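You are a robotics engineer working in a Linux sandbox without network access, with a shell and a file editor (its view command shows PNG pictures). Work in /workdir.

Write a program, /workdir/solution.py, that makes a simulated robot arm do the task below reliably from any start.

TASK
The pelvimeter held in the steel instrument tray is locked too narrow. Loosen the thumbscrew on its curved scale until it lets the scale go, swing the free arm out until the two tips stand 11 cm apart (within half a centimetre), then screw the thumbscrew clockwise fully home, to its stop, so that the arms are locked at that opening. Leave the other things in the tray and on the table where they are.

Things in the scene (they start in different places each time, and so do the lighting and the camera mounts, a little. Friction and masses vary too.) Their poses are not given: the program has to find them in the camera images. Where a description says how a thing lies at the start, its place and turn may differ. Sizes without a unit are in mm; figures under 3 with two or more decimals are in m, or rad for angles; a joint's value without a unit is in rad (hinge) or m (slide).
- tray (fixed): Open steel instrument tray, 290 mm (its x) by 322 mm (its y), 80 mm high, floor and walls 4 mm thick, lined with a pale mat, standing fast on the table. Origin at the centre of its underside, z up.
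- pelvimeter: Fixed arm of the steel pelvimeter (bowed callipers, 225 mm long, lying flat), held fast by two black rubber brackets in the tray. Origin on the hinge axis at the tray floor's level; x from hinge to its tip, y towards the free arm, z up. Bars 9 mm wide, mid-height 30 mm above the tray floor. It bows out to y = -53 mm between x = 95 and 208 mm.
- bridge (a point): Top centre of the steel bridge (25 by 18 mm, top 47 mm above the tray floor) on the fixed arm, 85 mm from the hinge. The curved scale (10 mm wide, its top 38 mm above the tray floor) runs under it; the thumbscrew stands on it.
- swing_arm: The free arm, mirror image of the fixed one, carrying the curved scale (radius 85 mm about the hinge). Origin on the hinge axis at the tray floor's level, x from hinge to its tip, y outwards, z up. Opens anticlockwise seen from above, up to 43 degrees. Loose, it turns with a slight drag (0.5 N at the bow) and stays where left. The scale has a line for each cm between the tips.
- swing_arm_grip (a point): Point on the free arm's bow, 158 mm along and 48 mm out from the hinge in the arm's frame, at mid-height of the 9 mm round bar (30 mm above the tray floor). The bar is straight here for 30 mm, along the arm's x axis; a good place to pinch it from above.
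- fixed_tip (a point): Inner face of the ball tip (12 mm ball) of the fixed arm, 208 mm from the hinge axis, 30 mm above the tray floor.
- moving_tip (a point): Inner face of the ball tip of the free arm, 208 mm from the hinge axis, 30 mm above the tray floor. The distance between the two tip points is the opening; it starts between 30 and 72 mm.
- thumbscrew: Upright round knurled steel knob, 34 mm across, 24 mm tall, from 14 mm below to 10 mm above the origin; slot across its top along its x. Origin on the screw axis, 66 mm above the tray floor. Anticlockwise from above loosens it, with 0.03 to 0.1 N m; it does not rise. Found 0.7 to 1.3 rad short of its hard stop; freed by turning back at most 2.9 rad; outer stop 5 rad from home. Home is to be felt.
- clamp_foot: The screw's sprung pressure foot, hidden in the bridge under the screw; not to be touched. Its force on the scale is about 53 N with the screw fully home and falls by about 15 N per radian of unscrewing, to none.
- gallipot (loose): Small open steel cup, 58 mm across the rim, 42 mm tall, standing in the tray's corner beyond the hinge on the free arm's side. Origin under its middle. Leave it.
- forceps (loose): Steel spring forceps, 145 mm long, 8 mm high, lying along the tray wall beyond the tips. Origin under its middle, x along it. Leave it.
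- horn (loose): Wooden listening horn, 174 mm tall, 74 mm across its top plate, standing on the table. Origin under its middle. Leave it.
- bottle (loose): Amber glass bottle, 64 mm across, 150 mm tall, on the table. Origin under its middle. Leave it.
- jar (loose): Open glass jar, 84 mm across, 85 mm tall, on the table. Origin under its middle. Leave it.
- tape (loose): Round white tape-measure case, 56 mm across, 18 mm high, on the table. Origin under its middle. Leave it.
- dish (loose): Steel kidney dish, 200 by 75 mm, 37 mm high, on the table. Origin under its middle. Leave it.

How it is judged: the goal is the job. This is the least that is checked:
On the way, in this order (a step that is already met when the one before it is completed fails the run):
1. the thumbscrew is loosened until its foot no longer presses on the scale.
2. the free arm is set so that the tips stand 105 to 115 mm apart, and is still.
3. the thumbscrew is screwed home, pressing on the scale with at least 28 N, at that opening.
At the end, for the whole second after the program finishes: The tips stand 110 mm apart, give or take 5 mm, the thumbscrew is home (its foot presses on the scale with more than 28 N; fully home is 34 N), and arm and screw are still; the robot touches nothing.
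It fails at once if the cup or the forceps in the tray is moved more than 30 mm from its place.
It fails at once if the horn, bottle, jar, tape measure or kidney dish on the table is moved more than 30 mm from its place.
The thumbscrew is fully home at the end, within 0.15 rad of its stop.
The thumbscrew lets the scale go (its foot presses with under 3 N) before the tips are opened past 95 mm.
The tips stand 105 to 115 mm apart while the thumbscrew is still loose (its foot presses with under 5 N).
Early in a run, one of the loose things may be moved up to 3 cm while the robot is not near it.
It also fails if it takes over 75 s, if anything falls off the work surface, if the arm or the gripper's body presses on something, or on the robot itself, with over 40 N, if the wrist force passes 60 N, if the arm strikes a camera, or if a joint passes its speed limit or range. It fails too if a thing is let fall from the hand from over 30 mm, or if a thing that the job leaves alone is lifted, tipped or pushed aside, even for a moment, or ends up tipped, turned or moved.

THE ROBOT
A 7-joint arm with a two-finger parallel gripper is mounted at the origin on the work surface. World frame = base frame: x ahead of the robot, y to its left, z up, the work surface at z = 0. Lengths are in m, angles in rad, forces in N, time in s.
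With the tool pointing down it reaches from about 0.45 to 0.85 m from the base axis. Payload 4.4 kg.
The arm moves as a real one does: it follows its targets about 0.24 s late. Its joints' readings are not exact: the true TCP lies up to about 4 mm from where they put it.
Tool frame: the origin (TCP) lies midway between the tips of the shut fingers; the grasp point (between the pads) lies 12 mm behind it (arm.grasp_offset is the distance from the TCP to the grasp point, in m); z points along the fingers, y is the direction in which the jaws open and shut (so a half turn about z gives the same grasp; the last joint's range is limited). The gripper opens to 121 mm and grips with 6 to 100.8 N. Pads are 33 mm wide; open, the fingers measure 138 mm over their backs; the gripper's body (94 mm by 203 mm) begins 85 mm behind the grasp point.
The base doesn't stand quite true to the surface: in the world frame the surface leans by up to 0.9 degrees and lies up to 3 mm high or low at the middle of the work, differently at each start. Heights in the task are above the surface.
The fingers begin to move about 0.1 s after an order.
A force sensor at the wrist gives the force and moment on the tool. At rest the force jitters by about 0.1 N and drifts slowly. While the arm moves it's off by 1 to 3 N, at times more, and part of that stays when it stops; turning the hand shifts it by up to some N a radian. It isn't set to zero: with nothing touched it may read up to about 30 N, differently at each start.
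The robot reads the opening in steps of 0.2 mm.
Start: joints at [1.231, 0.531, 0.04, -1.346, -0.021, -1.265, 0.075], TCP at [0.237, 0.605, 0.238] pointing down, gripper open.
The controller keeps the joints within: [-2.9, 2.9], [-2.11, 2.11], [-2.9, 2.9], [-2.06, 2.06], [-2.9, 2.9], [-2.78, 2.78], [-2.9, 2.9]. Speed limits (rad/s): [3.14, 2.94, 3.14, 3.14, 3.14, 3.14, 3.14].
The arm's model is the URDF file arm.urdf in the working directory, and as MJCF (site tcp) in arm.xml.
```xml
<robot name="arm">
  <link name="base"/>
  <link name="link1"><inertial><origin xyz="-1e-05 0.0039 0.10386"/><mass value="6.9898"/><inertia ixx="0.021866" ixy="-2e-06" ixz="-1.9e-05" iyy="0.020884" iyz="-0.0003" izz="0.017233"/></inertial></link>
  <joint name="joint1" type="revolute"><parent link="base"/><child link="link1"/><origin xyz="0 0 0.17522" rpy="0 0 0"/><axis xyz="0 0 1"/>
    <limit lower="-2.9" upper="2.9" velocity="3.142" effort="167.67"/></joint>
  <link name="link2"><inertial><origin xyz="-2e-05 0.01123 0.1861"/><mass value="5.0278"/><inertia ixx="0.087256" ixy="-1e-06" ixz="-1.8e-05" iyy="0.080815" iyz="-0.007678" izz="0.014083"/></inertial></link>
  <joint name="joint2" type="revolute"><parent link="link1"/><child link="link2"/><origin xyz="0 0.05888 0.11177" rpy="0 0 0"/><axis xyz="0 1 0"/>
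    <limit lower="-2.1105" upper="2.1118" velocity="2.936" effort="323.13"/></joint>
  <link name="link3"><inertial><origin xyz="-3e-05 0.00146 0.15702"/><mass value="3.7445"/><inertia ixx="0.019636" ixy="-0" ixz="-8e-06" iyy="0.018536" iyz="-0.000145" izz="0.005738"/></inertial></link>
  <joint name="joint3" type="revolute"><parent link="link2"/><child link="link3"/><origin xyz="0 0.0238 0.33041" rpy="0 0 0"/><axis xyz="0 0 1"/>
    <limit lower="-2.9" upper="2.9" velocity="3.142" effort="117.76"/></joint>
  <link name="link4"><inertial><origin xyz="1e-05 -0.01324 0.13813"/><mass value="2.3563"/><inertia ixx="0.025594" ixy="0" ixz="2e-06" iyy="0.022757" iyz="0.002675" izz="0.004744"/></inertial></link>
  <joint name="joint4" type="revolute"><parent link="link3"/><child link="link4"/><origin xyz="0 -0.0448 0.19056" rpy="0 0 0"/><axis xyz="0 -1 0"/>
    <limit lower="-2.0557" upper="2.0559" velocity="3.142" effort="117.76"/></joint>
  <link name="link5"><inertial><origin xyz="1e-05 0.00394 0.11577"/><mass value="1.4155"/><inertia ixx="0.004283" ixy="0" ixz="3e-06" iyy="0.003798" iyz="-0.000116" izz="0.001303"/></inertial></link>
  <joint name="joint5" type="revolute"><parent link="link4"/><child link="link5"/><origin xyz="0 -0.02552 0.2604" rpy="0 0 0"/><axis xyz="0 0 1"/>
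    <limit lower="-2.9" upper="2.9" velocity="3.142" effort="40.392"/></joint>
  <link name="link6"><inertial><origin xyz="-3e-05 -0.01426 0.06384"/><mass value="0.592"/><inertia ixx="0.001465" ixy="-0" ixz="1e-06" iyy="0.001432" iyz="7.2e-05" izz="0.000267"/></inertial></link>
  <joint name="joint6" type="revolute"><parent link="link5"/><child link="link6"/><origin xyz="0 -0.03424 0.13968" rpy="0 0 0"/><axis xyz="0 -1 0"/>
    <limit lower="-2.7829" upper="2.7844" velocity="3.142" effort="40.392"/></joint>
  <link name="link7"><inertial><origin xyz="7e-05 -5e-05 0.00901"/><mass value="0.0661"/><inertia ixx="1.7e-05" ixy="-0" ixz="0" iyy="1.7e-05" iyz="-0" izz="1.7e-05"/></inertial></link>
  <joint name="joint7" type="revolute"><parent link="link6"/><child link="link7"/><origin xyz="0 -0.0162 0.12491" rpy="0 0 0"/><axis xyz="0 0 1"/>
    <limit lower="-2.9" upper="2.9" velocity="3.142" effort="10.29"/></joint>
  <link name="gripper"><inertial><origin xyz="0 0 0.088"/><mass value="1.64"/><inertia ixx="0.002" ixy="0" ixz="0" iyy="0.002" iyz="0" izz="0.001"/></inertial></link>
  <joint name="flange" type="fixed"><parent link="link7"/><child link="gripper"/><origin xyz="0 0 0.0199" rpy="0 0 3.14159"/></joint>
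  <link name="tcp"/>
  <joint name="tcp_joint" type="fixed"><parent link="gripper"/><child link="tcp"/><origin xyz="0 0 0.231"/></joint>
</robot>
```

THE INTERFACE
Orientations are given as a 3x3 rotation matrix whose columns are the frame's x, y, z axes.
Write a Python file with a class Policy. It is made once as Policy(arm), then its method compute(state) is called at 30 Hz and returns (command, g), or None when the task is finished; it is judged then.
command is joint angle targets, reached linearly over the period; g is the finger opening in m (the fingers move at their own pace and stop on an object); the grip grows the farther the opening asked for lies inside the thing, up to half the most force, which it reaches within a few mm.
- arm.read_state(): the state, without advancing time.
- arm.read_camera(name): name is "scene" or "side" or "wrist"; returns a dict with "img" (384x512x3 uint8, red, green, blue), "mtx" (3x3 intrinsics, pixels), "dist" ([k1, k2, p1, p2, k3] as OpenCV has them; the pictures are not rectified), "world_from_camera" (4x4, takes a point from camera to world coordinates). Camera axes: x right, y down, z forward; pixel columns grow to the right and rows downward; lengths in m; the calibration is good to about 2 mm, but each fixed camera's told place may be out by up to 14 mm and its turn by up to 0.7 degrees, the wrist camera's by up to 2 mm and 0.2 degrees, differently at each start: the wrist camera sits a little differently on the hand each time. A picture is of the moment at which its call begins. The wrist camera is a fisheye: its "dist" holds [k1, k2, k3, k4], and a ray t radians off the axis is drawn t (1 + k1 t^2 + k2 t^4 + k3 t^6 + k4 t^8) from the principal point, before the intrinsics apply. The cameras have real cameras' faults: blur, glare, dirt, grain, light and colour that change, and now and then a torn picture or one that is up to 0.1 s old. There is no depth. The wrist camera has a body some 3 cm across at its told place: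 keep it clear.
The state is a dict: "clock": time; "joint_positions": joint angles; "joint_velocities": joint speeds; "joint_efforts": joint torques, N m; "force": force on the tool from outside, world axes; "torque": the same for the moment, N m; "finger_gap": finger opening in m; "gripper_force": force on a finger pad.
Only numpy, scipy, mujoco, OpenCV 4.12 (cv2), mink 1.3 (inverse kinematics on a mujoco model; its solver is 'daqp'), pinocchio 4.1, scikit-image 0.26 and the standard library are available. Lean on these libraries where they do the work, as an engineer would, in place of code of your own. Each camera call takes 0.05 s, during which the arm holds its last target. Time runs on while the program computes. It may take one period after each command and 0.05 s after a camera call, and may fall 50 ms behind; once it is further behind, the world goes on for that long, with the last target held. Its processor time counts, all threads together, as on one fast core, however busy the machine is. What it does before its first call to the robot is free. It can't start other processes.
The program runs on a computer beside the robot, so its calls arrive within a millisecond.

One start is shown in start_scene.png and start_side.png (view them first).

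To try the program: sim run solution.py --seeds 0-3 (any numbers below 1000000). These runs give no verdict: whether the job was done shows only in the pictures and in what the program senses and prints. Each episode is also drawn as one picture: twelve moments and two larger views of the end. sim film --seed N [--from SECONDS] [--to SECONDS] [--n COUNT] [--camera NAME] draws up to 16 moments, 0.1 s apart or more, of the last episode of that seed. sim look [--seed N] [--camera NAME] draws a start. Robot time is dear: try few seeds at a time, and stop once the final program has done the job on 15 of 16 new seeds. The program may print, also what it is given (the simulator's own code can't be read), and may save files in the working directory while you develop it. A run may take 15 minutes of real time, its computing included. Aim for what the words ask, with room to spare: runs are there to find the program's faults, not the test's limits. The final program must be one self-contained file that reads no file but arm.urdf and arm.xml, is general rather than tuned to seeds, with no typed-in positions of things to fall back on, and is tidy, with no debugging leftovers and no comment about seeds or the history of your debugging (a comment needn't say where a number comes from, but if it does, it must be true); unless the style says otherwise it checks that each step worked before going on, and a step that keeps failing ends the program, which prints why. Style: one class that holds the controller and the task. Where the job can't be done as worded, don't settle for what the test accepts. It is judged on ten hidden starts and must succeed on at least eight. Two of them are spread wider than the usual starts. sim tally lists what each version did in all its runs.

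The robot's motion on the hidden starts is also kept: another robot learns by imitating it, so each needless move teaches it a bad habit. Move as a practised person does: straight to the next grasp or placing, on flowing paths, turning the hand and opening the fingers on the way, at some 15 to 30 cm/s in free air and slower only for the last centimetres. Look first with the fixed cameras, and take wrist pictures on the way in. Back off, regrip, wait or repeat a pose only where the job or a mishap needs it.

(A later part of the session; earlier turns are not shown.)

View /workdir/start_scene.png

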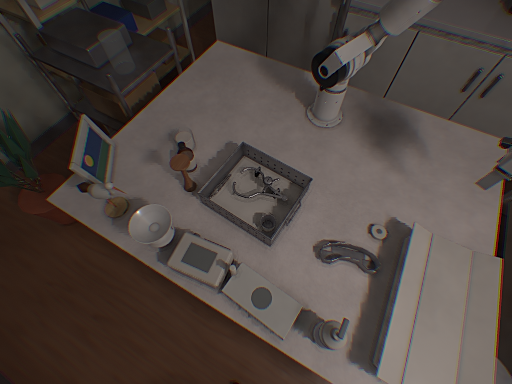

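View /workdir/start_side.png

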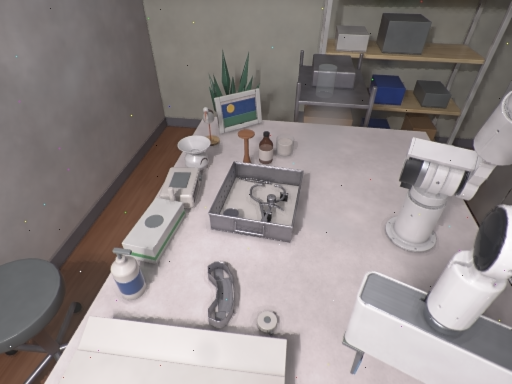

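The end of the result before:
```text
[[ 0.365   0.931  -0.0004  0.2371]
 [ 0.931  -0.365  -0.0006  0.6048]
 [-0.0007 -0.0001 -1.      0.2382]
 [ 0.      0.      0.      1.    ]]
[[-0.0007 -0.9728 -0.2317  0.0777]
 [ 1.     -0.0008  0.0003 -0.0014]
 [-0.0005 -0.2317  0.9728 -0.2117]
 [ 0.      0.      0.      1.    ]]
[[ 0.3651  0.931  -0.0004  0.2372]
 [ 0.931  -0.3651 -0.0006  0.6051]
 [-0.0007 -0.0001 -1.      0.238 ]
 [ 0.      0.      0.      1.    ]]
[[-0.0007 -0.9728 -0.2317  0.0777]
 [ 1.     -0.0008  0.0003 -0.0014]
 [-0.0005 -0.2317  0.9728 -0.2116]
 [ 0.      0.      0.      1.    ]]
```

```bash
cd /workdir; cat > dev/probe1.py <<'E'
import pickle, numpy as np, time, mujoco, mink
from scipy.spatial.transform import Rotation as Rot
def down(psi):
    c,s=np.cos(psi),np.sin(psi); return np.array([[c,s,0],[s,-c,0],[0,0,-1.]])
class Policy:
    def __init__(s, arm):
        s.arm=arm; s.m=mujoco.MjModel.from_xml_path('arm.xml'); s.c=mink.Configuration(s.m)
        s.t=mink.FrameTask('tcp','site',1,1,lm_damping=1e-6); s.p=mink.PostureTask(s.m,1e-3); s.g=s.run(); s.log=[]
    def ik(s,p,psi):
        s.t.set_target(mink.SE3.from_rotation_and_translation(mink.SO3.from_matrix(down(psi)),p))
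        for i in range(2):
            s.p.set_target(s.c.q)
            s.c.integrate_inplace(mink.solve_ik(s.c,[s.t,s.p],1,'daqp',1e-8),1)
        return s.c.q.copy()
    def snap(s,n):
        st=s.arm.read_state(); d=s.arm.read_camera(n); d['st']=st; d['name']=n; s.log.append(d)
    def run(s):
        s.snap('scene');s.snap('side')
        s.c.update(s.st['joint_positions'])
        a=np.array([.237,.605,.238,1.197])
        for b,T in (([.58,.08,.2,-1.3],2.6),([.58,.06,.13,-1.3],.7),([.58,.02,.13,1.85],2.2)):
            b=np.array(b)
            for u in np.linspace(0,1,int(T*30)):
                x=a+(b-a)*(u*u*(3-2*u)); q=s.ik(x[:3],x[3]); yield q,.06
            for i in range(15): yield q,.06
            s.snap('wrist'); a=b
        pickle.dump(s.log,open(f'data/p1_{s.st["force"][0]:.3f}.pkl','wb')); print(f'{s.st["force"][0]:.3f}',q)
    def compute(s, st):
        s.st=st
        return next(s.g,None)
E
time sim run dev/probe1.py --seeds 2-7; ls data pics
```

```text
seed 2: ran (8.55 s)
  peaks (forces smoothed over 0.04 s; joint_speed as a share of its limit): {'wrist_N': 0.95, 'joint_speed': 0.6}
  printed:
    -0.168 [-0.02864188  0.48317002  0.1838478  -1.72983198 -0.10550639 -0.93821014
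     -1.65291249]
seed 3: ran (8.55 s)
  peaks (forces smoothed over 0.04 s; joint_speed as a share of its limit): {'wrist_N': 0.95, 'joint_speed': 0.6}
  printed:
    2.514 [-0.02860257  0.48317714  0.18379258 -1.72981915 -0.10547637 -0.93821023
     -1.65294091]
seed 4: ran (8.55 s)
  peaks (forces smoothed over 0.04 s; joint_speed as a share of its limit): {'wrist_N': 0.94, 'joint_speed': 0.6}
  printed:
    -6.646 [-0.02864185  0.48317003  0.18384775 -1.72983197 -0.10550636 -0.93821014
     -1.65291251]
seed 5: ran (8.55 s)
  peaks (forces smoothed over 0.04 s; joint_speed as a share of its limit): {'wrist_N': 0.96, 'joint_speed': 0.6}
  printed:
    0.867 [-0.02863543  0.48317119  0.18383873 -1.72982987 -0.10550146 -0.93821016
     -1.65291715]
seed 6: ran (8.55 s)
  peaks (forces smoothed over 0.04 s; joint_speed as a share of its limit): {'wrist_N': 0.92, 'joint_speed': 0.6}
  printed:
    -4.146 [-0.02861228  0.48317538  0.18380622 -1.72982232 -0.10548379 -0.93821021
     -1.65293388]
seed 7: ran (8.55 s)
  peaks (forces smoothed over 0.04 s; joint_speed as a share of its limit): {'wrist_N': 0.95, 'joint_speed': 0.6}
  printed:
    1.298 [-0.02860875  0.48317602  0.18380125 -1.72982116 -0.10548109 -0.93821022
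     -1.65293644]
seed 2 drawn, picture: /workdir/pics/film_8_2.png
seed 3 drawn, picture: /workdir/pics/film_8_3.png
seed 4 drawn, picture: /workdir/pics/film_8_4.png
seed 5 drawn, picture: /workdir/pics/film_8_5.png
seed 6 drawn, picture: /workdir/pics/film_8_6.png
seed 7 drawn, picture: /workdir/pics/film_8_7.png
6 run
data:
p1_-0.168.pkl
p1_-4.146.pkl
p1_-6.646.pkl
p1_0.867.pkl
p1_1.298.pkl
p1_2.514.pkl
start_1799219555458182073.pkl
start_1799219555476389466.pkl

pics:
film_8_2.png
film_8_3.png
film_8_4.png
film_8_5.png
film_8_6.png
film_8_7.png
look_1.png
look_10.png
look_11.png
look_12.png
look_13.png
look_14.png
look_2.png
look_3.png
look_4.png
look_5.png
look_6.png
look_7.png
look_8.png
look_9.png

real	0m30.574s
user	0m0.038s
sys	0m0.025s
```

```bash
cd /workdir/data; mv p1_-0.168.pkl s2.pkl; mv p1_2.514.pkl s3.pkl; mv p1_-6.646.pkl s4.pkl; mv p1_0.867.pkl s5.pkl; mv p1_-4.146.pkl s6.pkl; mv p1_1.298.pkl s7.pkl; cd ..; python -c "
import cv2,numpy as np,pickle
rows=[]
for s in range(2,8):
    L=pickle.load(open(f'data/s{s}.pkl','rb'))
    rows.append(np.hstack([cv2.resize(d['img'][20:260,96:416,::-1],None,fx=2,fy=2,interpolation=cv2.INTER_CUBIC) for d in L[2:]]))
cv2.imwrite('/tmp/z.png',np.vstack(rows[:3]));cv2.imwrite('/tmp/z2.png',np.vstack(rows[3:]))"
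```

View /tmp/z.png

View /tmp/z2.png

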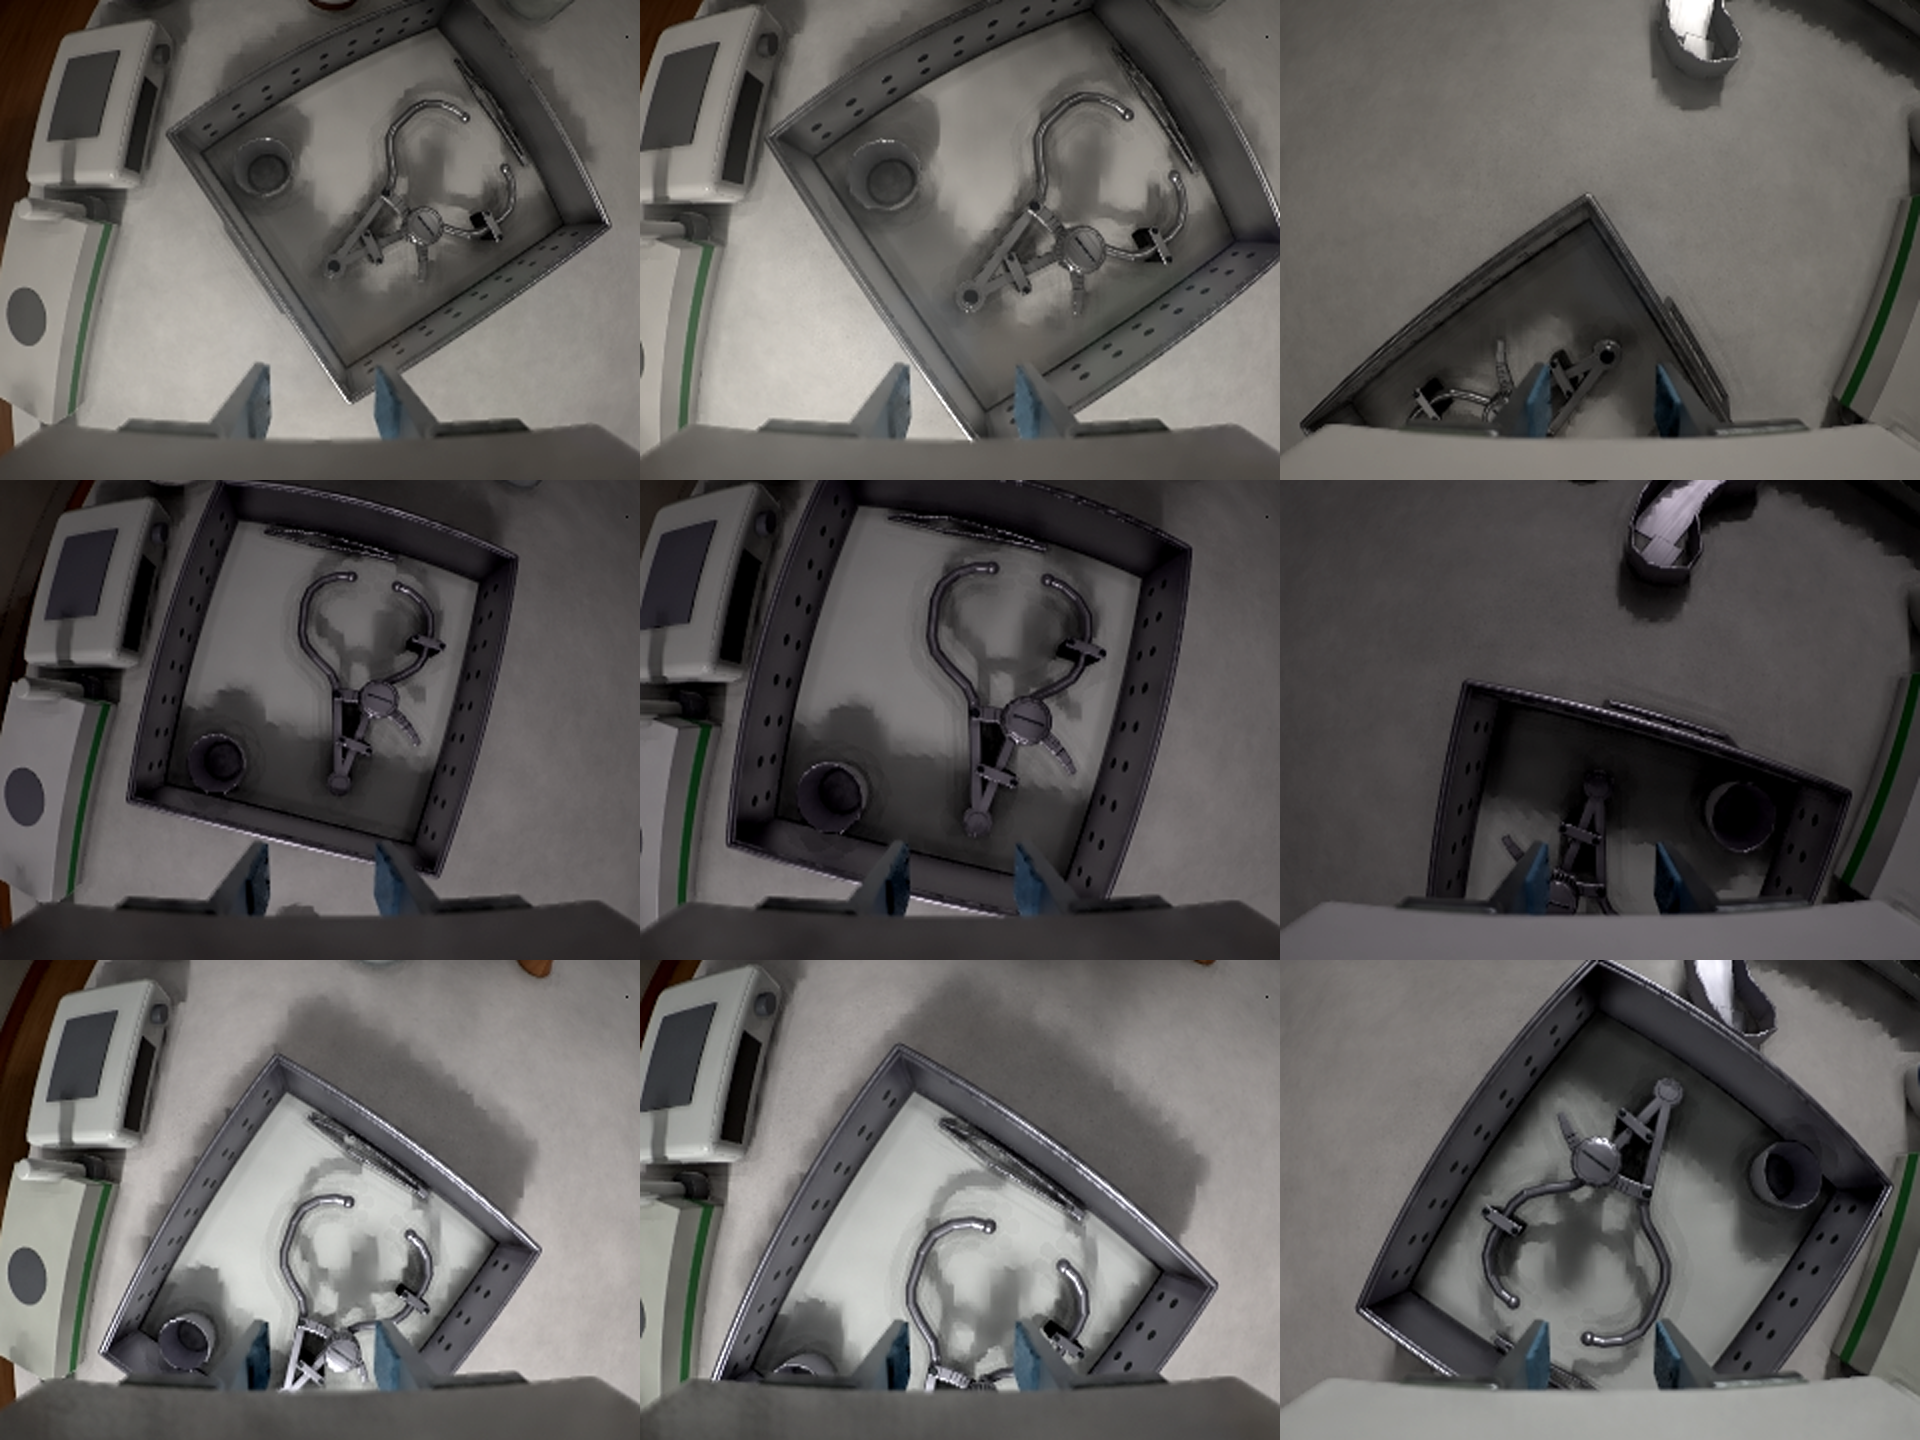

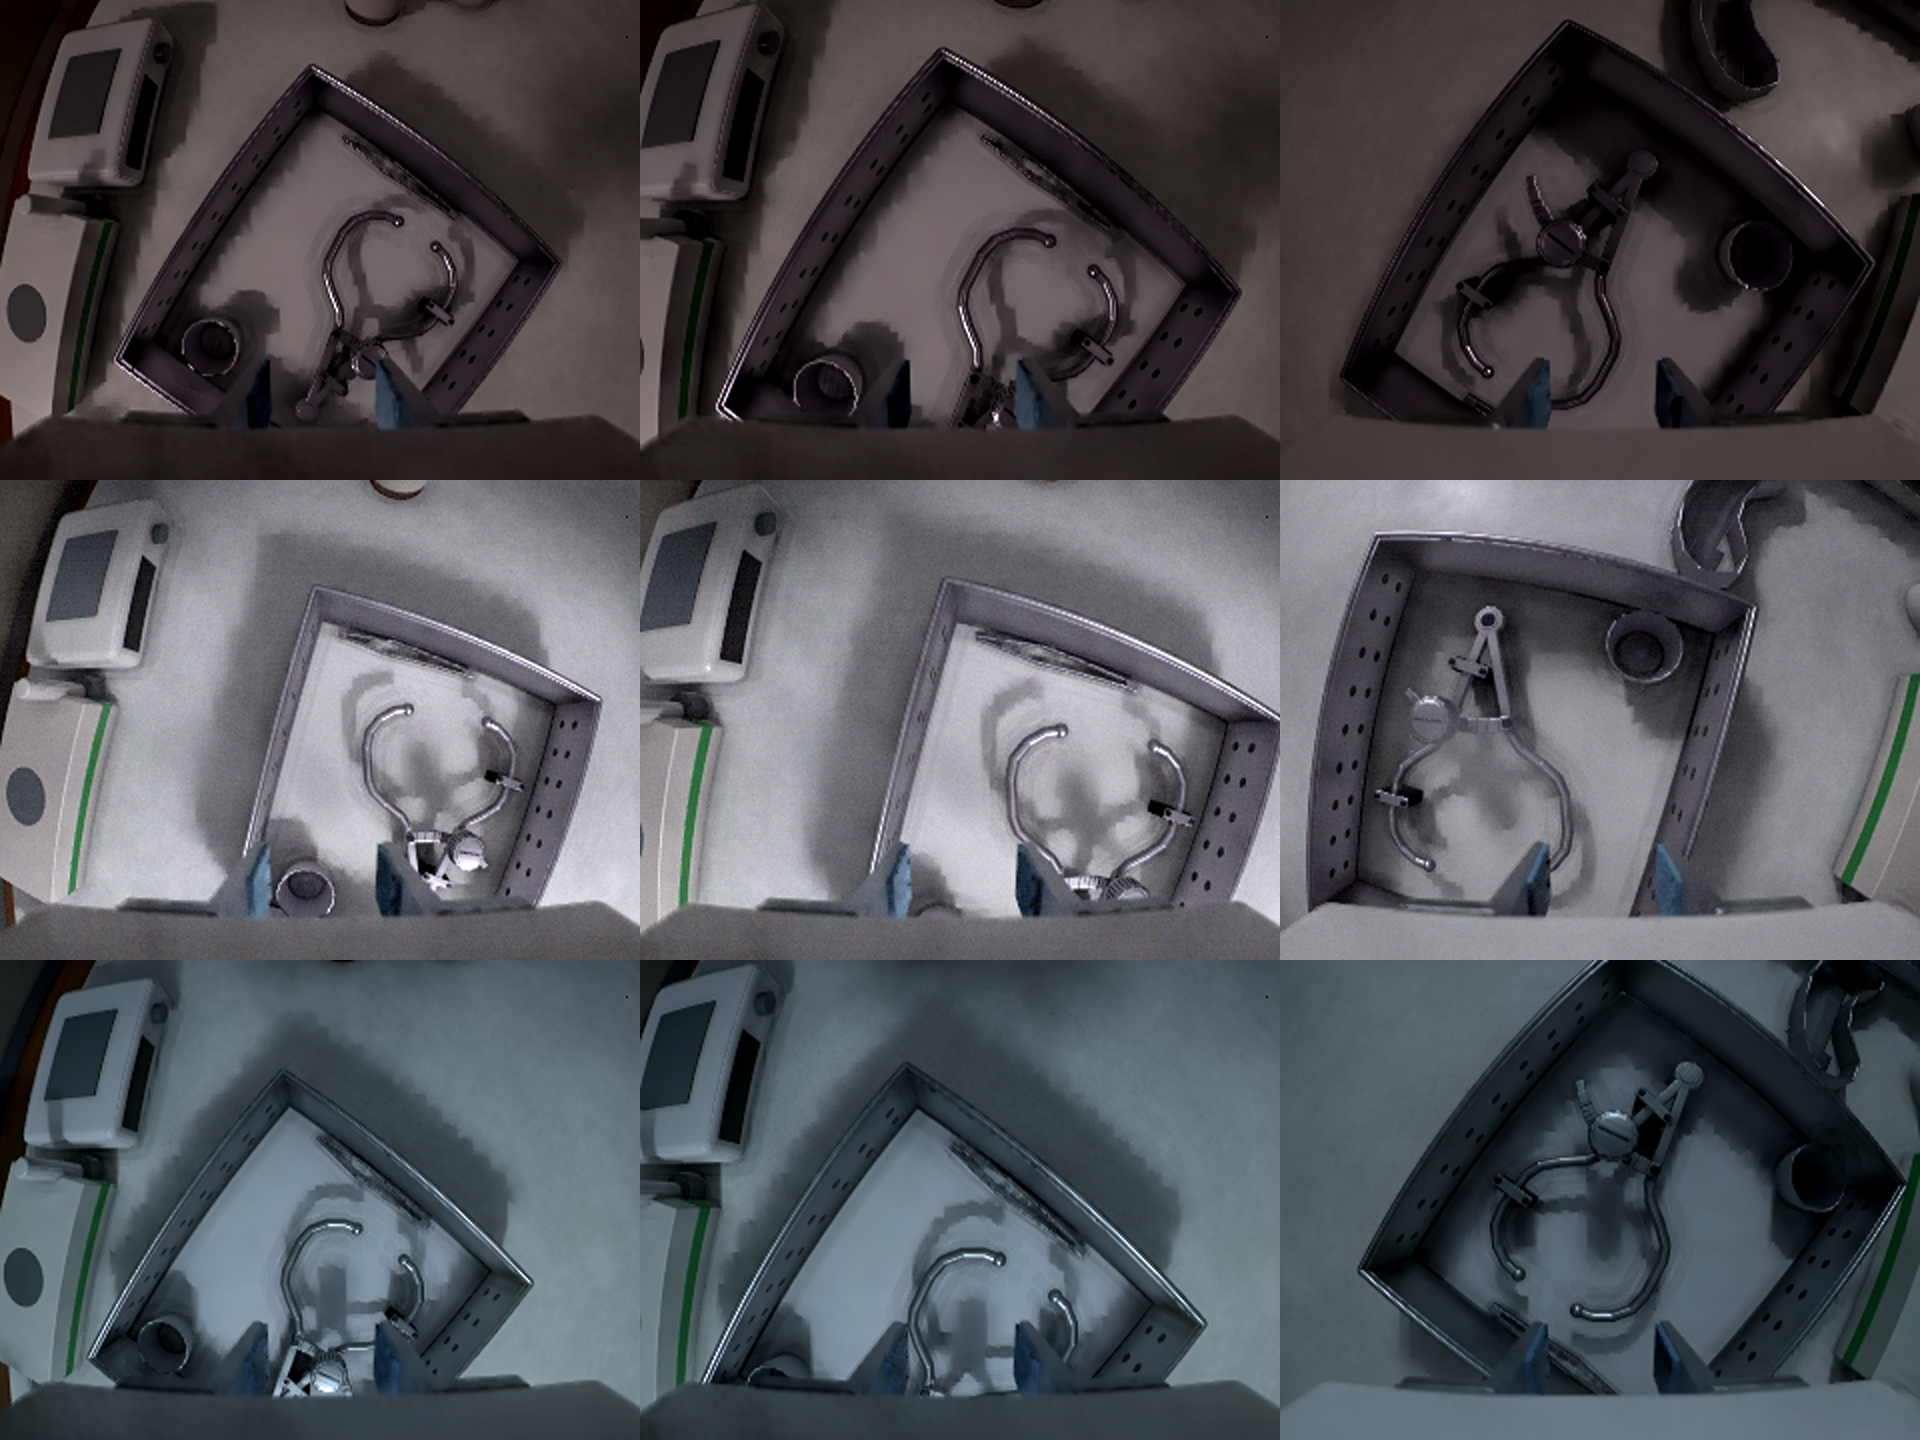

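```bash
cd /workdir; cat > dev/cam.py <<'E'
import cv2,numpy as np,pickle
def project(d,P):
    T=d['world_from_camera']; c=(P-T[:3,3])@T[:3,:3]; K=d['mtx'];k=d['dist']
    if len(k)==4:
        r=np.hypot(c[...,0],c[...,1])+1e-12; t=np.arctan2(r,c[...,2]); t2=t*t
        s=t*(1+t2*(k[0]+t2*(k[1]+t2*(k[2]+t2*k[3]))))/r; x,y=c[...,0]*s,c[...,1]*s
    else:
        a,b=c[...,0]/c[...,2],c[...,1]/c[...,2]; r2=a*a+b*b; s=1+r2*(k[0]+r2*(k[1]+r2*k[4]))
        x=a*s+2*k[2]*a*b+k[3]*(r2+2*a*a); y=b*s+k[2]*(r2+2*b*b)+2*k[3]*a*b
    return np.stack([K[0,0]*x+K[0,2],K[1,1]*y+K[1,2]],-1)
def rect(d,o,yaw,z,xr,yr,res):
    X,Y=np.meshgrid(np.arange(*xr,res),np.arange(*yr,res)[::-1]);c,s=np.cos(yaw),np.sin(yaw)
    uv=project(d,np.stack([o[0]+c*X-s*Y,o[1]+s*X+c*Y,X*0+z],-1)).astype('f4')
    im=cv2.remap(d['img'],uv,None,cv2.INTER_CUBIC).astype('f4')
    return np.clip(im*230/np.percentile(im,97),0,255).astype('u1')[...,::-1].copy()
def load(s): return pickle.load(open(f'data/s{s}.pkl','rb'))
E
cat > dev/a.py <<'E'
from cam import *
rows=[]
for s,i in ((2,3),(3,3),(4,4),(5,4),(6,4),(7,4)):
    L=load(s); rows.append(rect(L[i],(.58,.03),-np.pi/2,.034,(-.3,.3),(-.25,.25),.001))
cv2.imwrite('/tmp/z.png',np.vstack([np.hstack(rows[:3]),np.hstack(rows[3:])]))
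rows=[]
for s in range(2,8):
    L=load(s); rows.append(np.vstack([rect(L[i],(.58,.03),-np.pi/2,z,(-.33,.33),(-.3,.3),.002) for z in (.08,.034) for i in (0,1)]))
cv2.imwrite('/tmp/z2.png',np.hstack(rows))
E
python dev/a.py
```

View /tmp/z.png

View /tmp/z2.png

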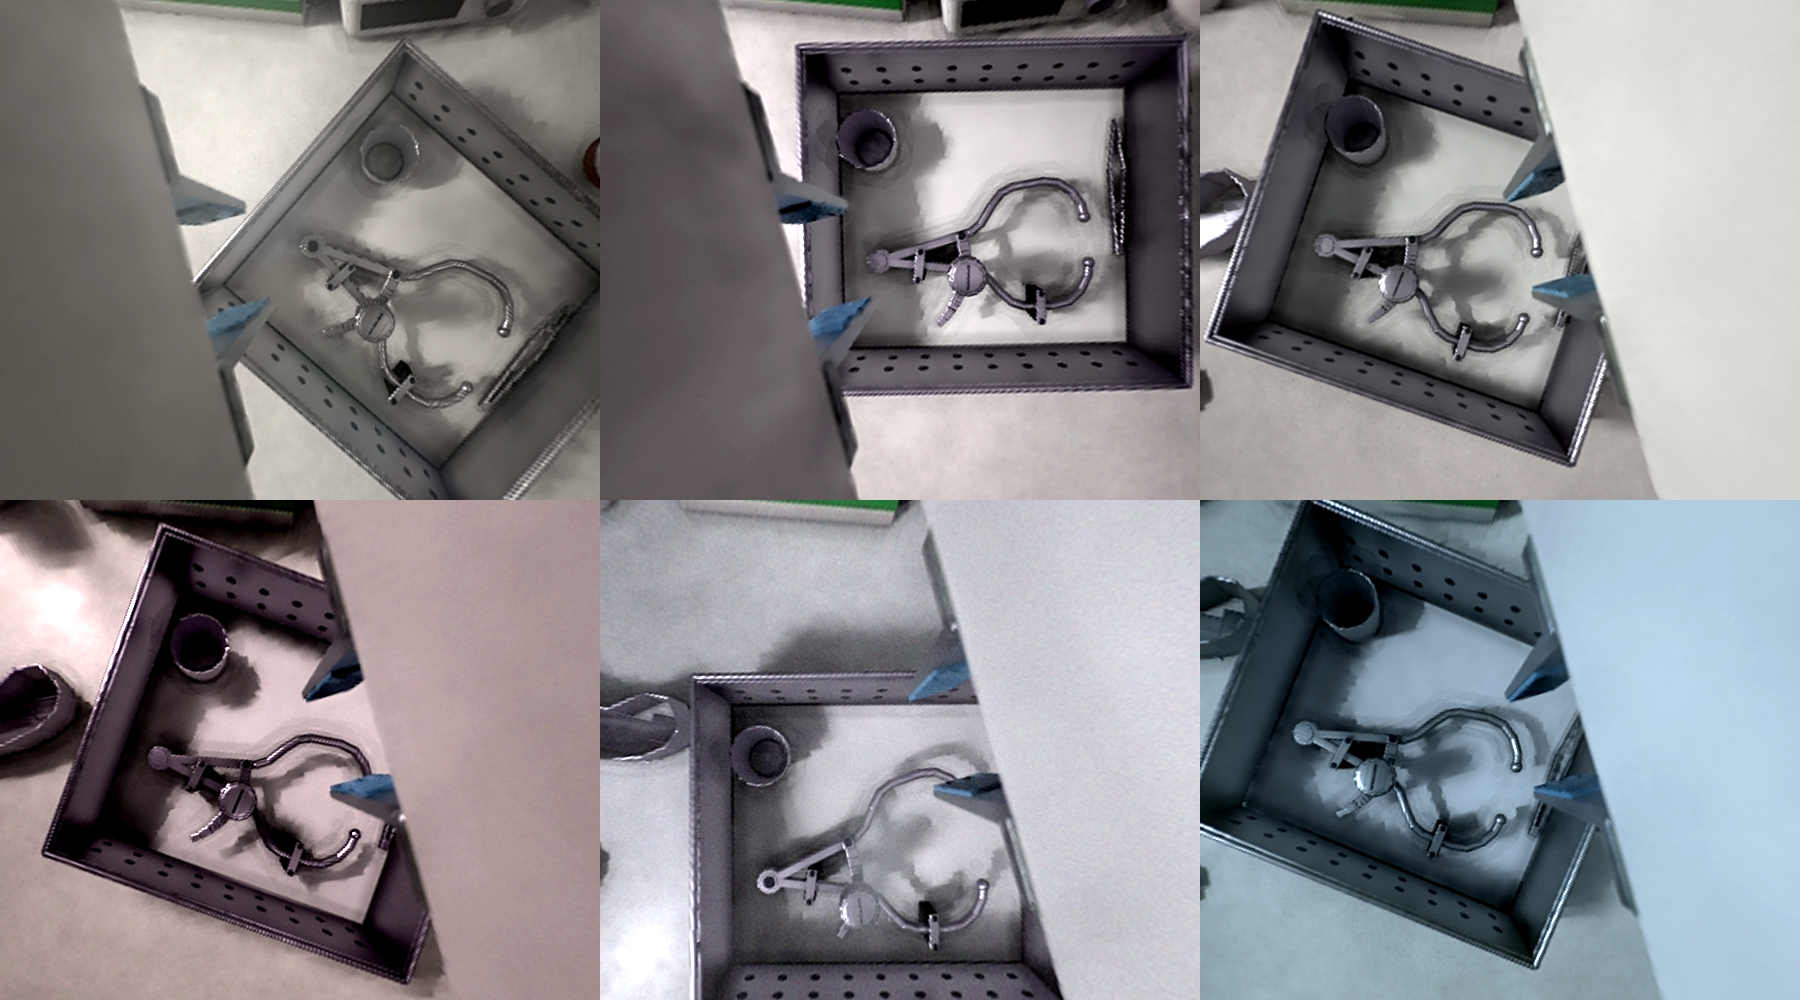

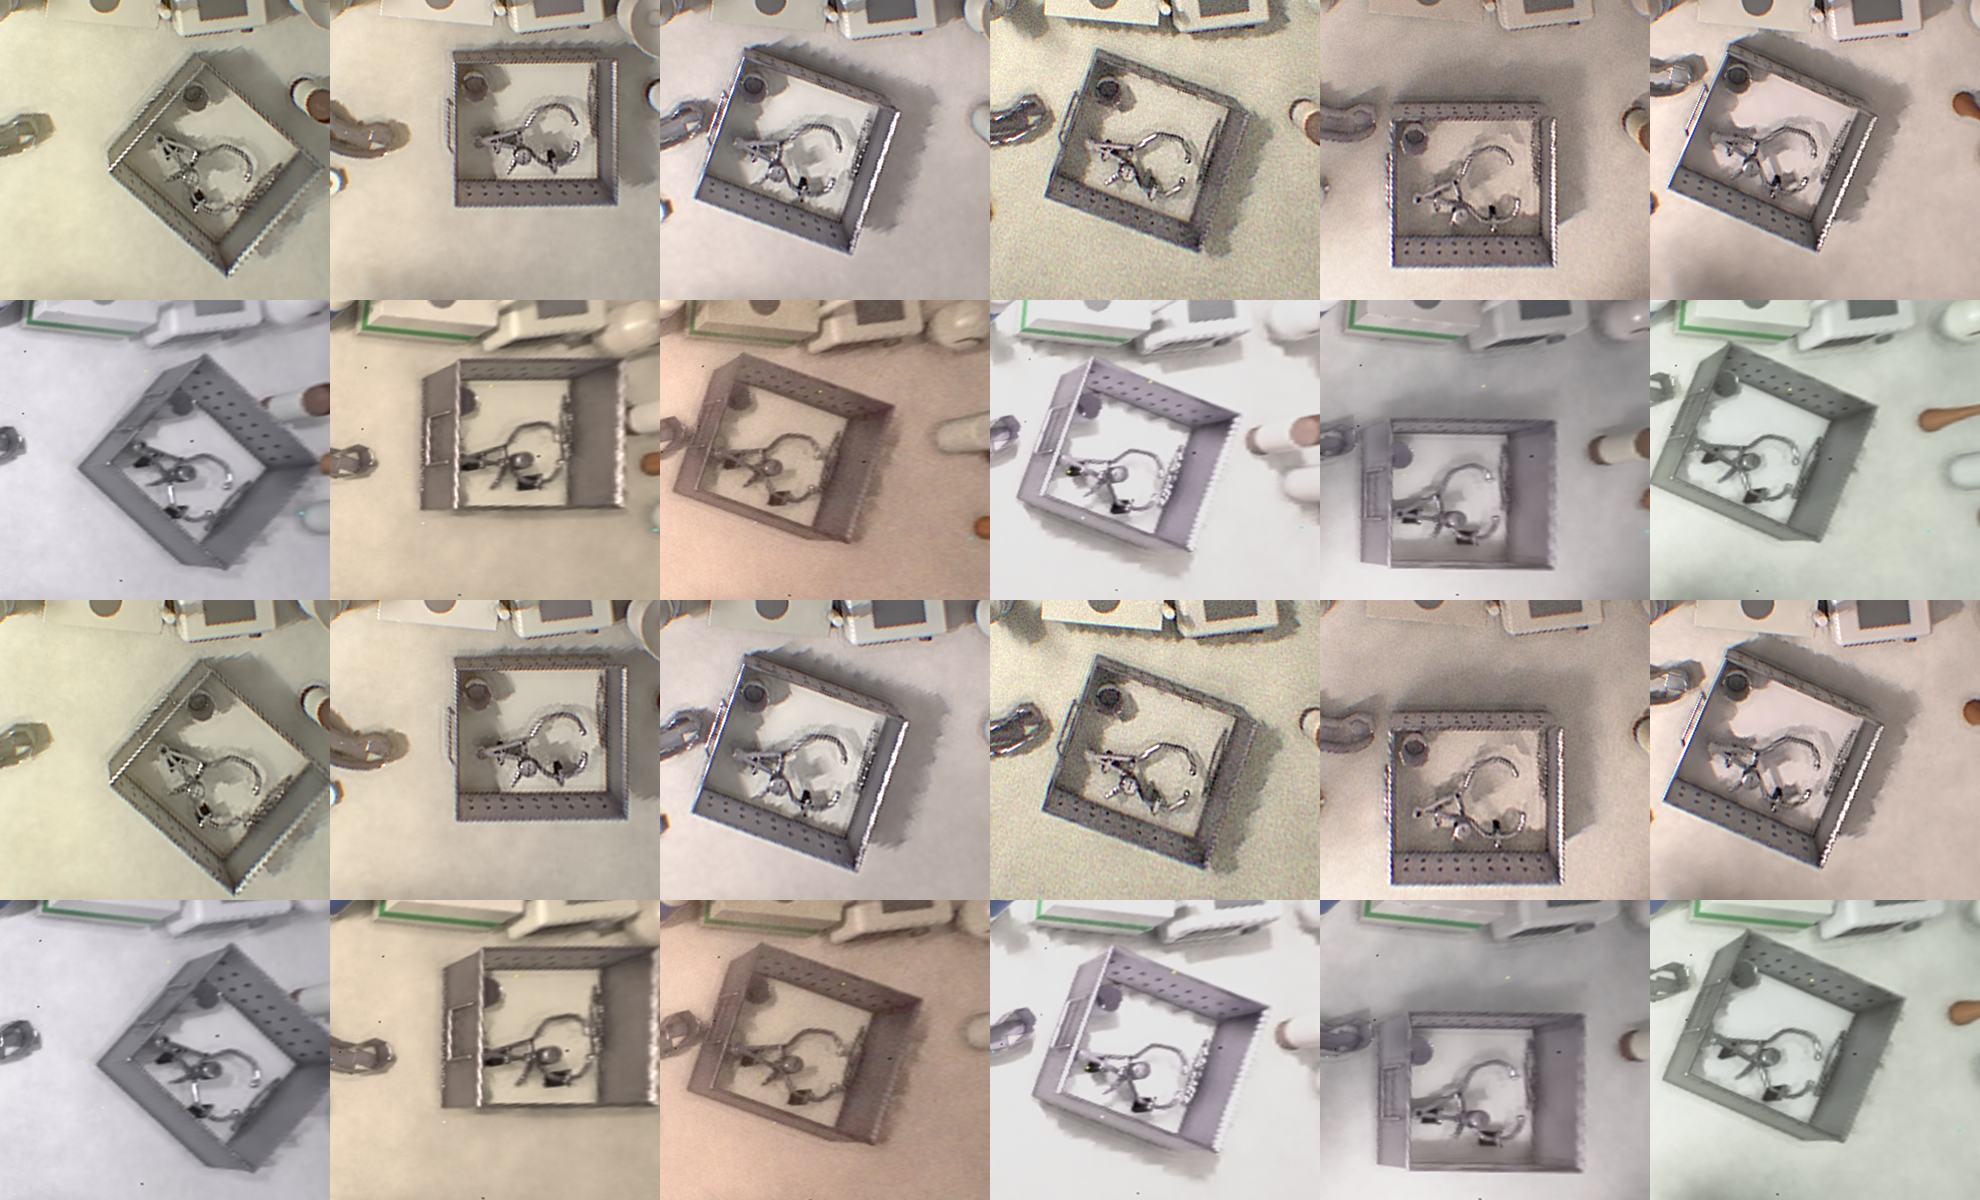

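```bash
cd /workdir; cat > dev/a.py <<'E'
from cam import *
rows=[]
for s,i,o,yaw in ((3,3,(.568,.053),-np.pi/2+.015),(4,4,(.586,.205),-np.pi/2-.325)):
    L=load(s); r=.0002; im=rect(L[i],o,yaw,.034,(-.03,.24),(-.08,.11),r)
    for x in range(-20,240,10):
        for y in range(-70,110,10): cv2.circle(im,(int((x+30)*5),int((110-y)*5)),3 if x%50==0 and y%50==0 else 1,(0,0,255),-1)
    rows.append(im)
cv2.imwrite('/tmp/z.png',np.vstack(rows))
E
python dev/a.py
```

View /tmp/z.png

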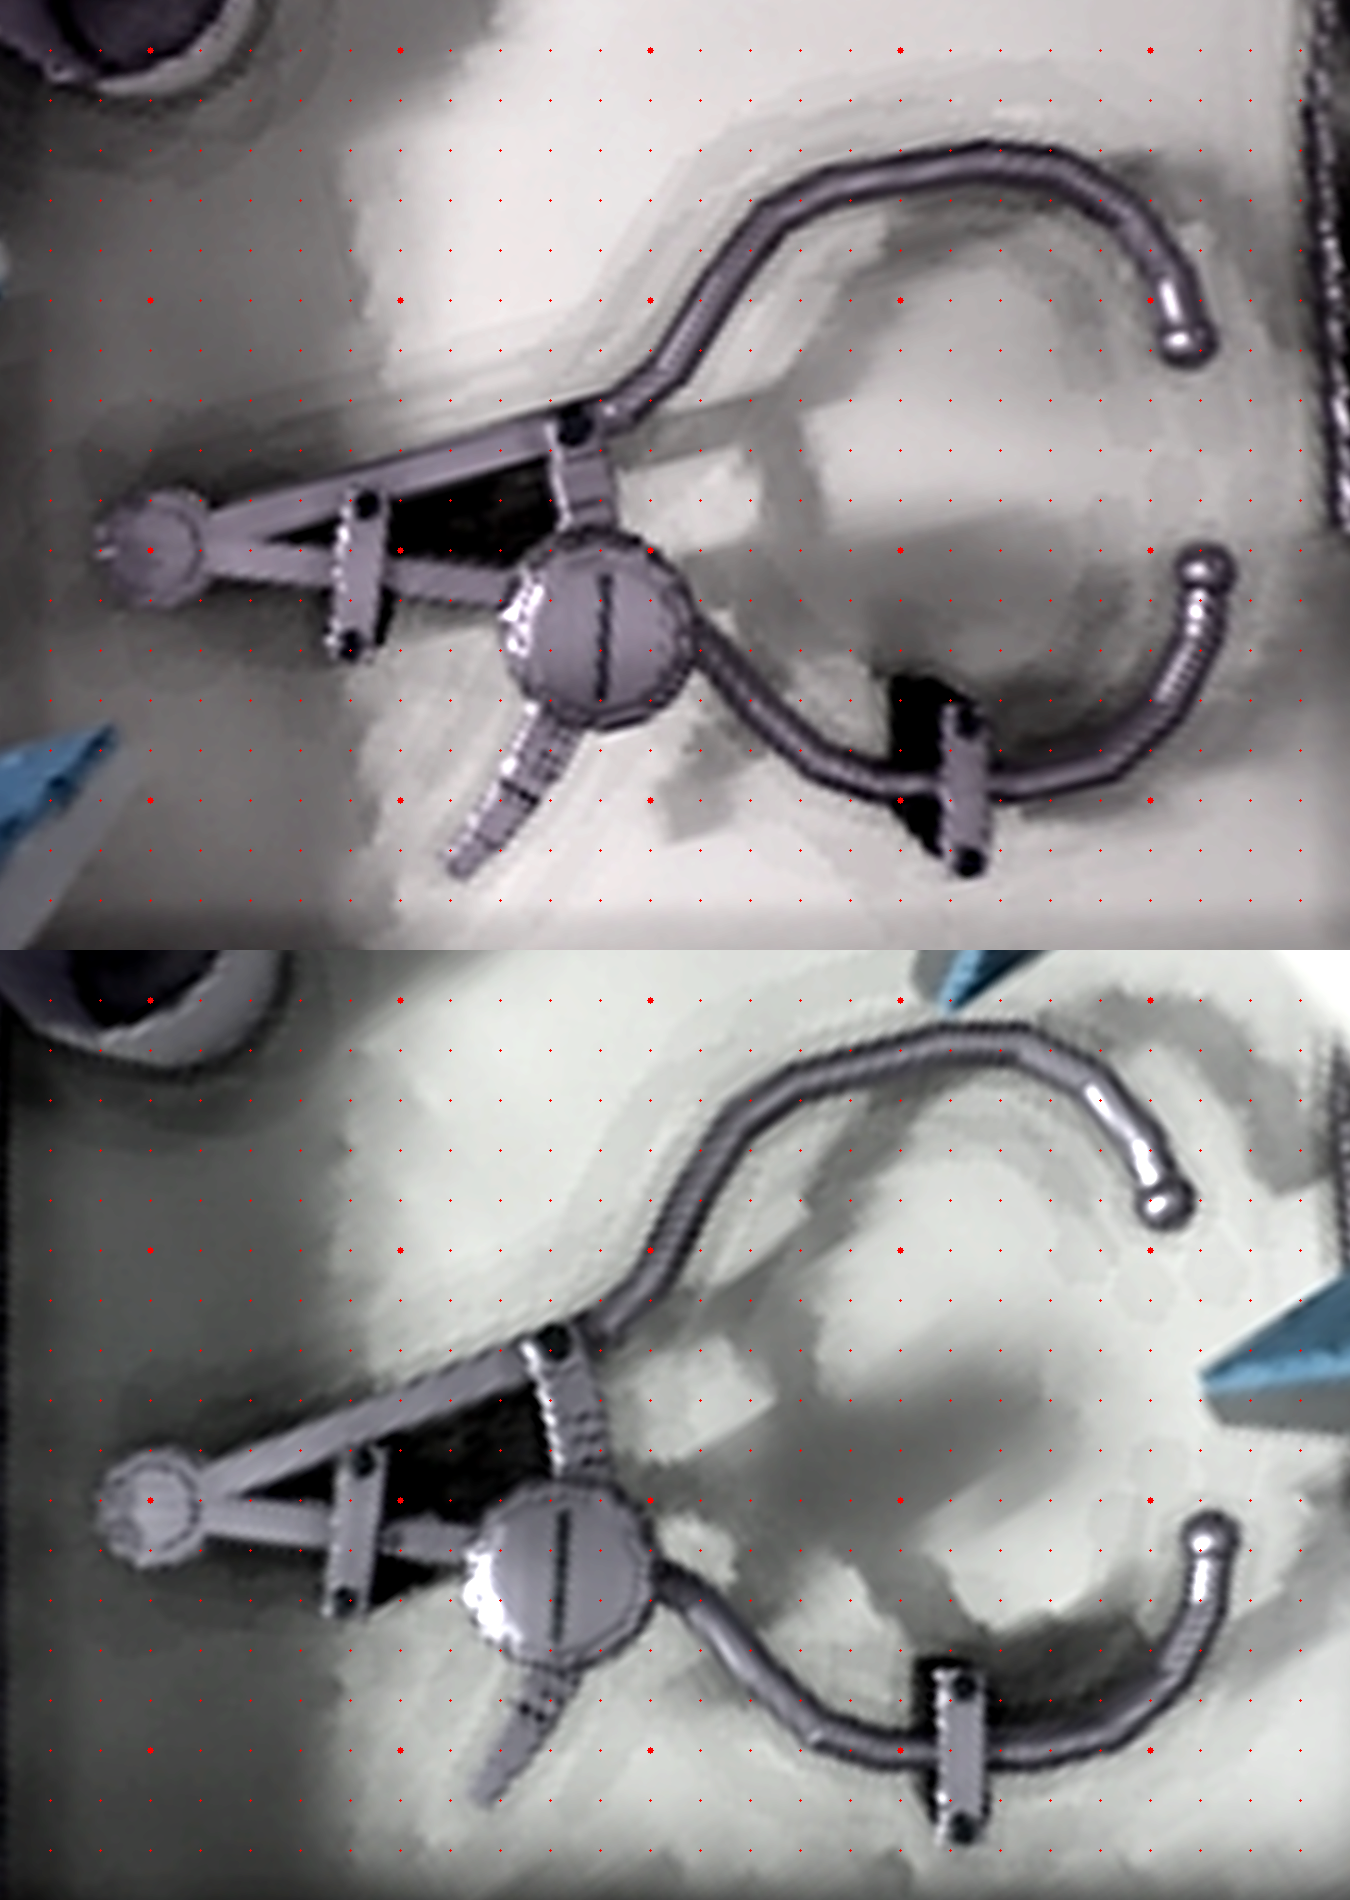

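```bash
cd /workdir; cat > dev/v.py <<'E'
from cam import *
import time,glob
BOW=np.array([(93,9),(105,18),(128,42),(143,48),(173,48),(190,43),(202,30),(208,15),(208,6)])*1e-3
def rot2(a): return np.array([[np.cos(a),-np.sin(a)],[np.sin(a),np.cos(a)]])
def along(poly,step):
    P,T=[],[]
    for a,b in zip(poly[:-1],poly[1:]):
        L=np.linalg.norm(b-a); n=max(1,round(L/step))
        P+= [a+(b-a)*(i+.5)/n for i in range(n)]; T+=[(b-a)/L]*n
    return np.array(P),np.array(T)
def top(d,c,half,z,res):
    n=np.round(np.array(half)/res).astype(int)
    X,Y=np.meshgrid(np.arange(-n[0],n[0]+1)*res+c[0],np.arange(-n[1],n[1]+1)*res+c[1])
    uv=project(d,np.stack([X,Y,X*0+z],-1)).astype('f4')
    g=np.log(d['img'].astype('f4').mean(2)+6)
    return cv2.remap(g,uv,None,cv2.INTER_LINEAR,borderMode=cv2.BORDER_REPLICATE)
NB=16
def oriented(im,w,sig):
    im=cv2.GaussianBlur(im,(0,0),sig); gx,gy=cv2.Sobel(im,-1,1,0)/8,cv2.Sobel(im,-1,0,1)/8
    out=[]
    for a in np.arange(NB)*np.pi/NB:
        nx,ny=-np.sin(a),np.cos(a); g=gx*np.float32(nx)+gy*np.float32(ny)
        if w:
            sh=lambda s:cv2.warpAffine(g,np.array([[1,0,-s*nx],[0,1,-s*ny]]),g.shape[::-1])
            r=np.minimum(sh(w),-sh(-w))
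        else: r=np.abs(g)-np.abs(gx*np.float32(ny)-gy*np.float32(nx))
        r=np.maximum(r,0); out.append(r/(r+.04))
    return out
def sweep(F,P,T,yaws,res,n):
    h,w=F[0].shape; S=np.zeros((len(yaws),2*n[1]+1,2*n[0]+1),'f4')
    for s,a in zip(S,yaws):
        ij=np.round(P@rot2(a).T/res).astype(int)+(w//2-n[0],h//2-n[1])
        k=np.round((np.arctan2(T[:,1],T[:,0])+a)*NB/np.pi).astype(int)%NB
        for (i,j),b in zip(ij.tolist(),k.tolist()): s+=F[b][j:j+s.shape[0],i:i+s.shape[1]]
    return S/len(P)
def tray(ds):
    res=.005;c=np.array([.62,0]);n=(56,76)
    R=np.array([(1,1),(-1,1),(-1,-1),(1,-1),(1,1)])*(.161,.145)
    P,T=along(R,.025); yaws=np.radians(np.arange(0,180,3)); S=0
    for d in ds:
        F=oriented(top(d,c,np.array(n)*res+.23,.08,res),0,.7)
        s=sweep(F,P,T,yaws,res,n)
        k,j,i=np.unravel_index(s.argmax(),s.shape); print('   ',c+(np.array([i,j])-n)*res,k*3,s.max().round(2),end='')
        S=S+np.array([cv2.dilate(x,np.ones((5,5)))*.8+.2*x for x in s])/2
    k,j,i=np.unravel_index(S.argmax(),S.shape)
    m=S.max(0).copy(); m[max(j-12,0):j+13,max(i-12,0):i+13]=0
    print(' tray',S.max().round(2),m.max().round(2))
    return c+(np.array([i,j])-n)*res,yaws[k]
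def pelv(ds,c,half,res,yaws,ths,dil):
    P,T=along(BOW,.008); n=(round(half/res),)*2; step=yaws[1]-yaws[0]
    k0,k1=int(np.floor(ths[0]/step)),int(np.ceil(ths[1]/step))
    A=B=0
    for d in ds:
        F=oriented(top(d,c,(half+.225,)*2,.035,res),.0045/res,.7)
        a=sweep(F,P*(1,-1),T*(1,-1),yaws,res,n); b=sweep(F,P,T,yaws[0]+step*np.arange(k0,len(yaws)+k1),res,n)
        s=a+np.max([b[k:k+len(yaws)] for k in range(k1-k0+1)],0)
        k,j,i=np.unravel_index(s.argmax(),s.shape); th=(k0+b[k:k+k1-k0+1,j,i].argmax())*step
        m=s.max(0).copy(); m[max(j-10,0):j+11,max(i-10,0):i+11]=0
        r=(*(c+(np.array([i,j])-n)*res),yaws[k],th)
        print('   ',d['name'],np.round(r,3),(s.max()/2).round(2),(m.max()/2).round(2))
    return r
if __name__=='__main__':
  for s in range(2,8):
    L=load(s); t=time.time(); c,a=tray(L[:2]); t1=time.time()
    r=pelv(L[:2],c,.15,.003,np.radians(np.arange(-180,180,2.)),(.14,.35),0); t2=time.time()
    print(s,c,np.degrees(a),(np.array(r[:2])-c)@rot2(a-np.pi),np.degrees(r[2]-a+np.pi),t1-t,t2-t1)
    pelv(L[2:],np.array(r[:2]),.03,.0015,r[2]+np.radians(np.arange(-8,8.1,1)),(.14,.35),0); print(time.time()-t2)
E
OMP_NUM_THREADS=1 python dev/v.py
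```

```text
    [ 0.54  -0.065] 51 0.55    [ 0.555 -0.07 ] 48 0.58 tray 0.55 0.4
    scene [ 0.65  -0.026 -2.793  0.175] 0.51 0.47
    side [ 0.41  -0.209  0.768  0.279] 0.45 0.43
2 [ 0.545 -0.065] 48.00000000000001 [ 0.19734549 -0.00396974] 176.0 0.10182738304138184 0.6488122940063477
    wrist [ 0.406 -0.239  0.785  0.314] 0.31 0.29
    wrist [ 0.402 -0.239  0.803  0.279] 0.29 0.29
    wrist [ 0.409 -0.212  0.82   0.209] 0.18 0.17
0.13334989547729492
    [ 0.61 -0.05] 90 0.72    [ 0.615 -0.055] 90 0.71 tray 0.71 0.49
    scene [ 0.573  0.055 -1.571  0.175] 0.48 0.47
    side [ 0.585  0.052 -1.71   0.209] 0.49 0.47
3 [ 0.615 -0.05 ] 90.0 [-0.102 -0.03 ] -8.00000000000001 0.1245877742767334 0.24477767944335938
    wrist [ 0.573  0.05  -1.571  0.157] 0.57 0.47
    wrist [ 0.576  0.05  -1.588  0.157] 0.49 0.44
    wrist [ 0.566  0.078 -1.833  0.332] 0.19 0.15
0.12917661666870117
    [0.57 0.09] 72 0.73    [0.595 0.155] 162 0.58 tray 0.6 0.46
    scene [ 0.581  0.198 -1.99   0.279] 0.55 0.49
    side [ 0.584  0.207 -1.92   0.244] 0.49 0.44
4 [0.575 0.09 ] 72.0 [-0.11405477 -0.02759548] -2.0000000000000027 0.08919644355773926 0.2743980884552002
    wrist [ 0.582  0.2   -1.868  0.244] 0.51 0.45
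    wrist [ 0.584  0.201 -1.868  0.227] 0.44 0.37
    wrist [ 0.582  0.202 -1.85   0.227] 0.53 0.43
0.11888384819030762
    [0.585 0.065] 159 0.72    [0.575 0.065] 69 0.56 tray 0.57 0.44
    scene [ 0.549  0.16  -1.815  0.175] 0.49 0.46
    side [ 0.567  0.178 -1.92   0.175] 0.5 0.47
5 [0.57  0.055] 69.0 [-0.11375529 -0.04688   ] 0.9999999999999887 0.08884525299072266 0.2056598663330078
    wrist [ 0.576  0.161 -2.007  0.209] 0.48 0.43
    wrist [ 0.576  0.161 -2.007  0.209] 0.45 0.42
    wrist [ 0.574  0.169 -1.937  0.157] 0.53 0.47
0.12259197235107422
    [0.495 0.06 ] 90 0.72    [0.485 0.06 ] 90 0.58 tray 0.65 0.46
    scene [ 0.523  0.171 -1.955  0.314] 0.43 0.41
    side [ 0.544  0.159 -2.094  0.279] 0.45 0.43
6 [0.49 0.06] 90.0 [-0.099  0.054] -29.999999999999993 0.08742618560791016 0.20891690254211426
    wrist [ 0.564  0.146 -2.217  0.262] 0.32 0.31
    wrist [ 0.562  0.147 -2.217  0.262] 0.34 0.33
    wrist [ 0.547  0.156 -2.112  0.279] 0.3 0.28
0.14194583892822266
    [0.575 0.12 ] 66 0.72    [0.595 0.11 ] 66 0.65 tray 0.64 0.48
    scene [ 0.579  0.232 -1.955  0.209] 0.48 0.42
    side [ 0.606  0.226 -1.99   0.175] 0.48 0.4
7 [0.585 0.115] 66.0 [-0.10994502 -0.02596331] 0.0 0.09250402450561523 0.580502986907959
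    wrist [ 0.602  0.218 -1.972  0.175] 0.41 0.4
    wrist [ 0.594  0.214 -1.99   0.227] 0.32 0.27
    wrist [ 0.594  0.222 -1.92   0.175] 0.54 0.39
0.12383818626403809
```

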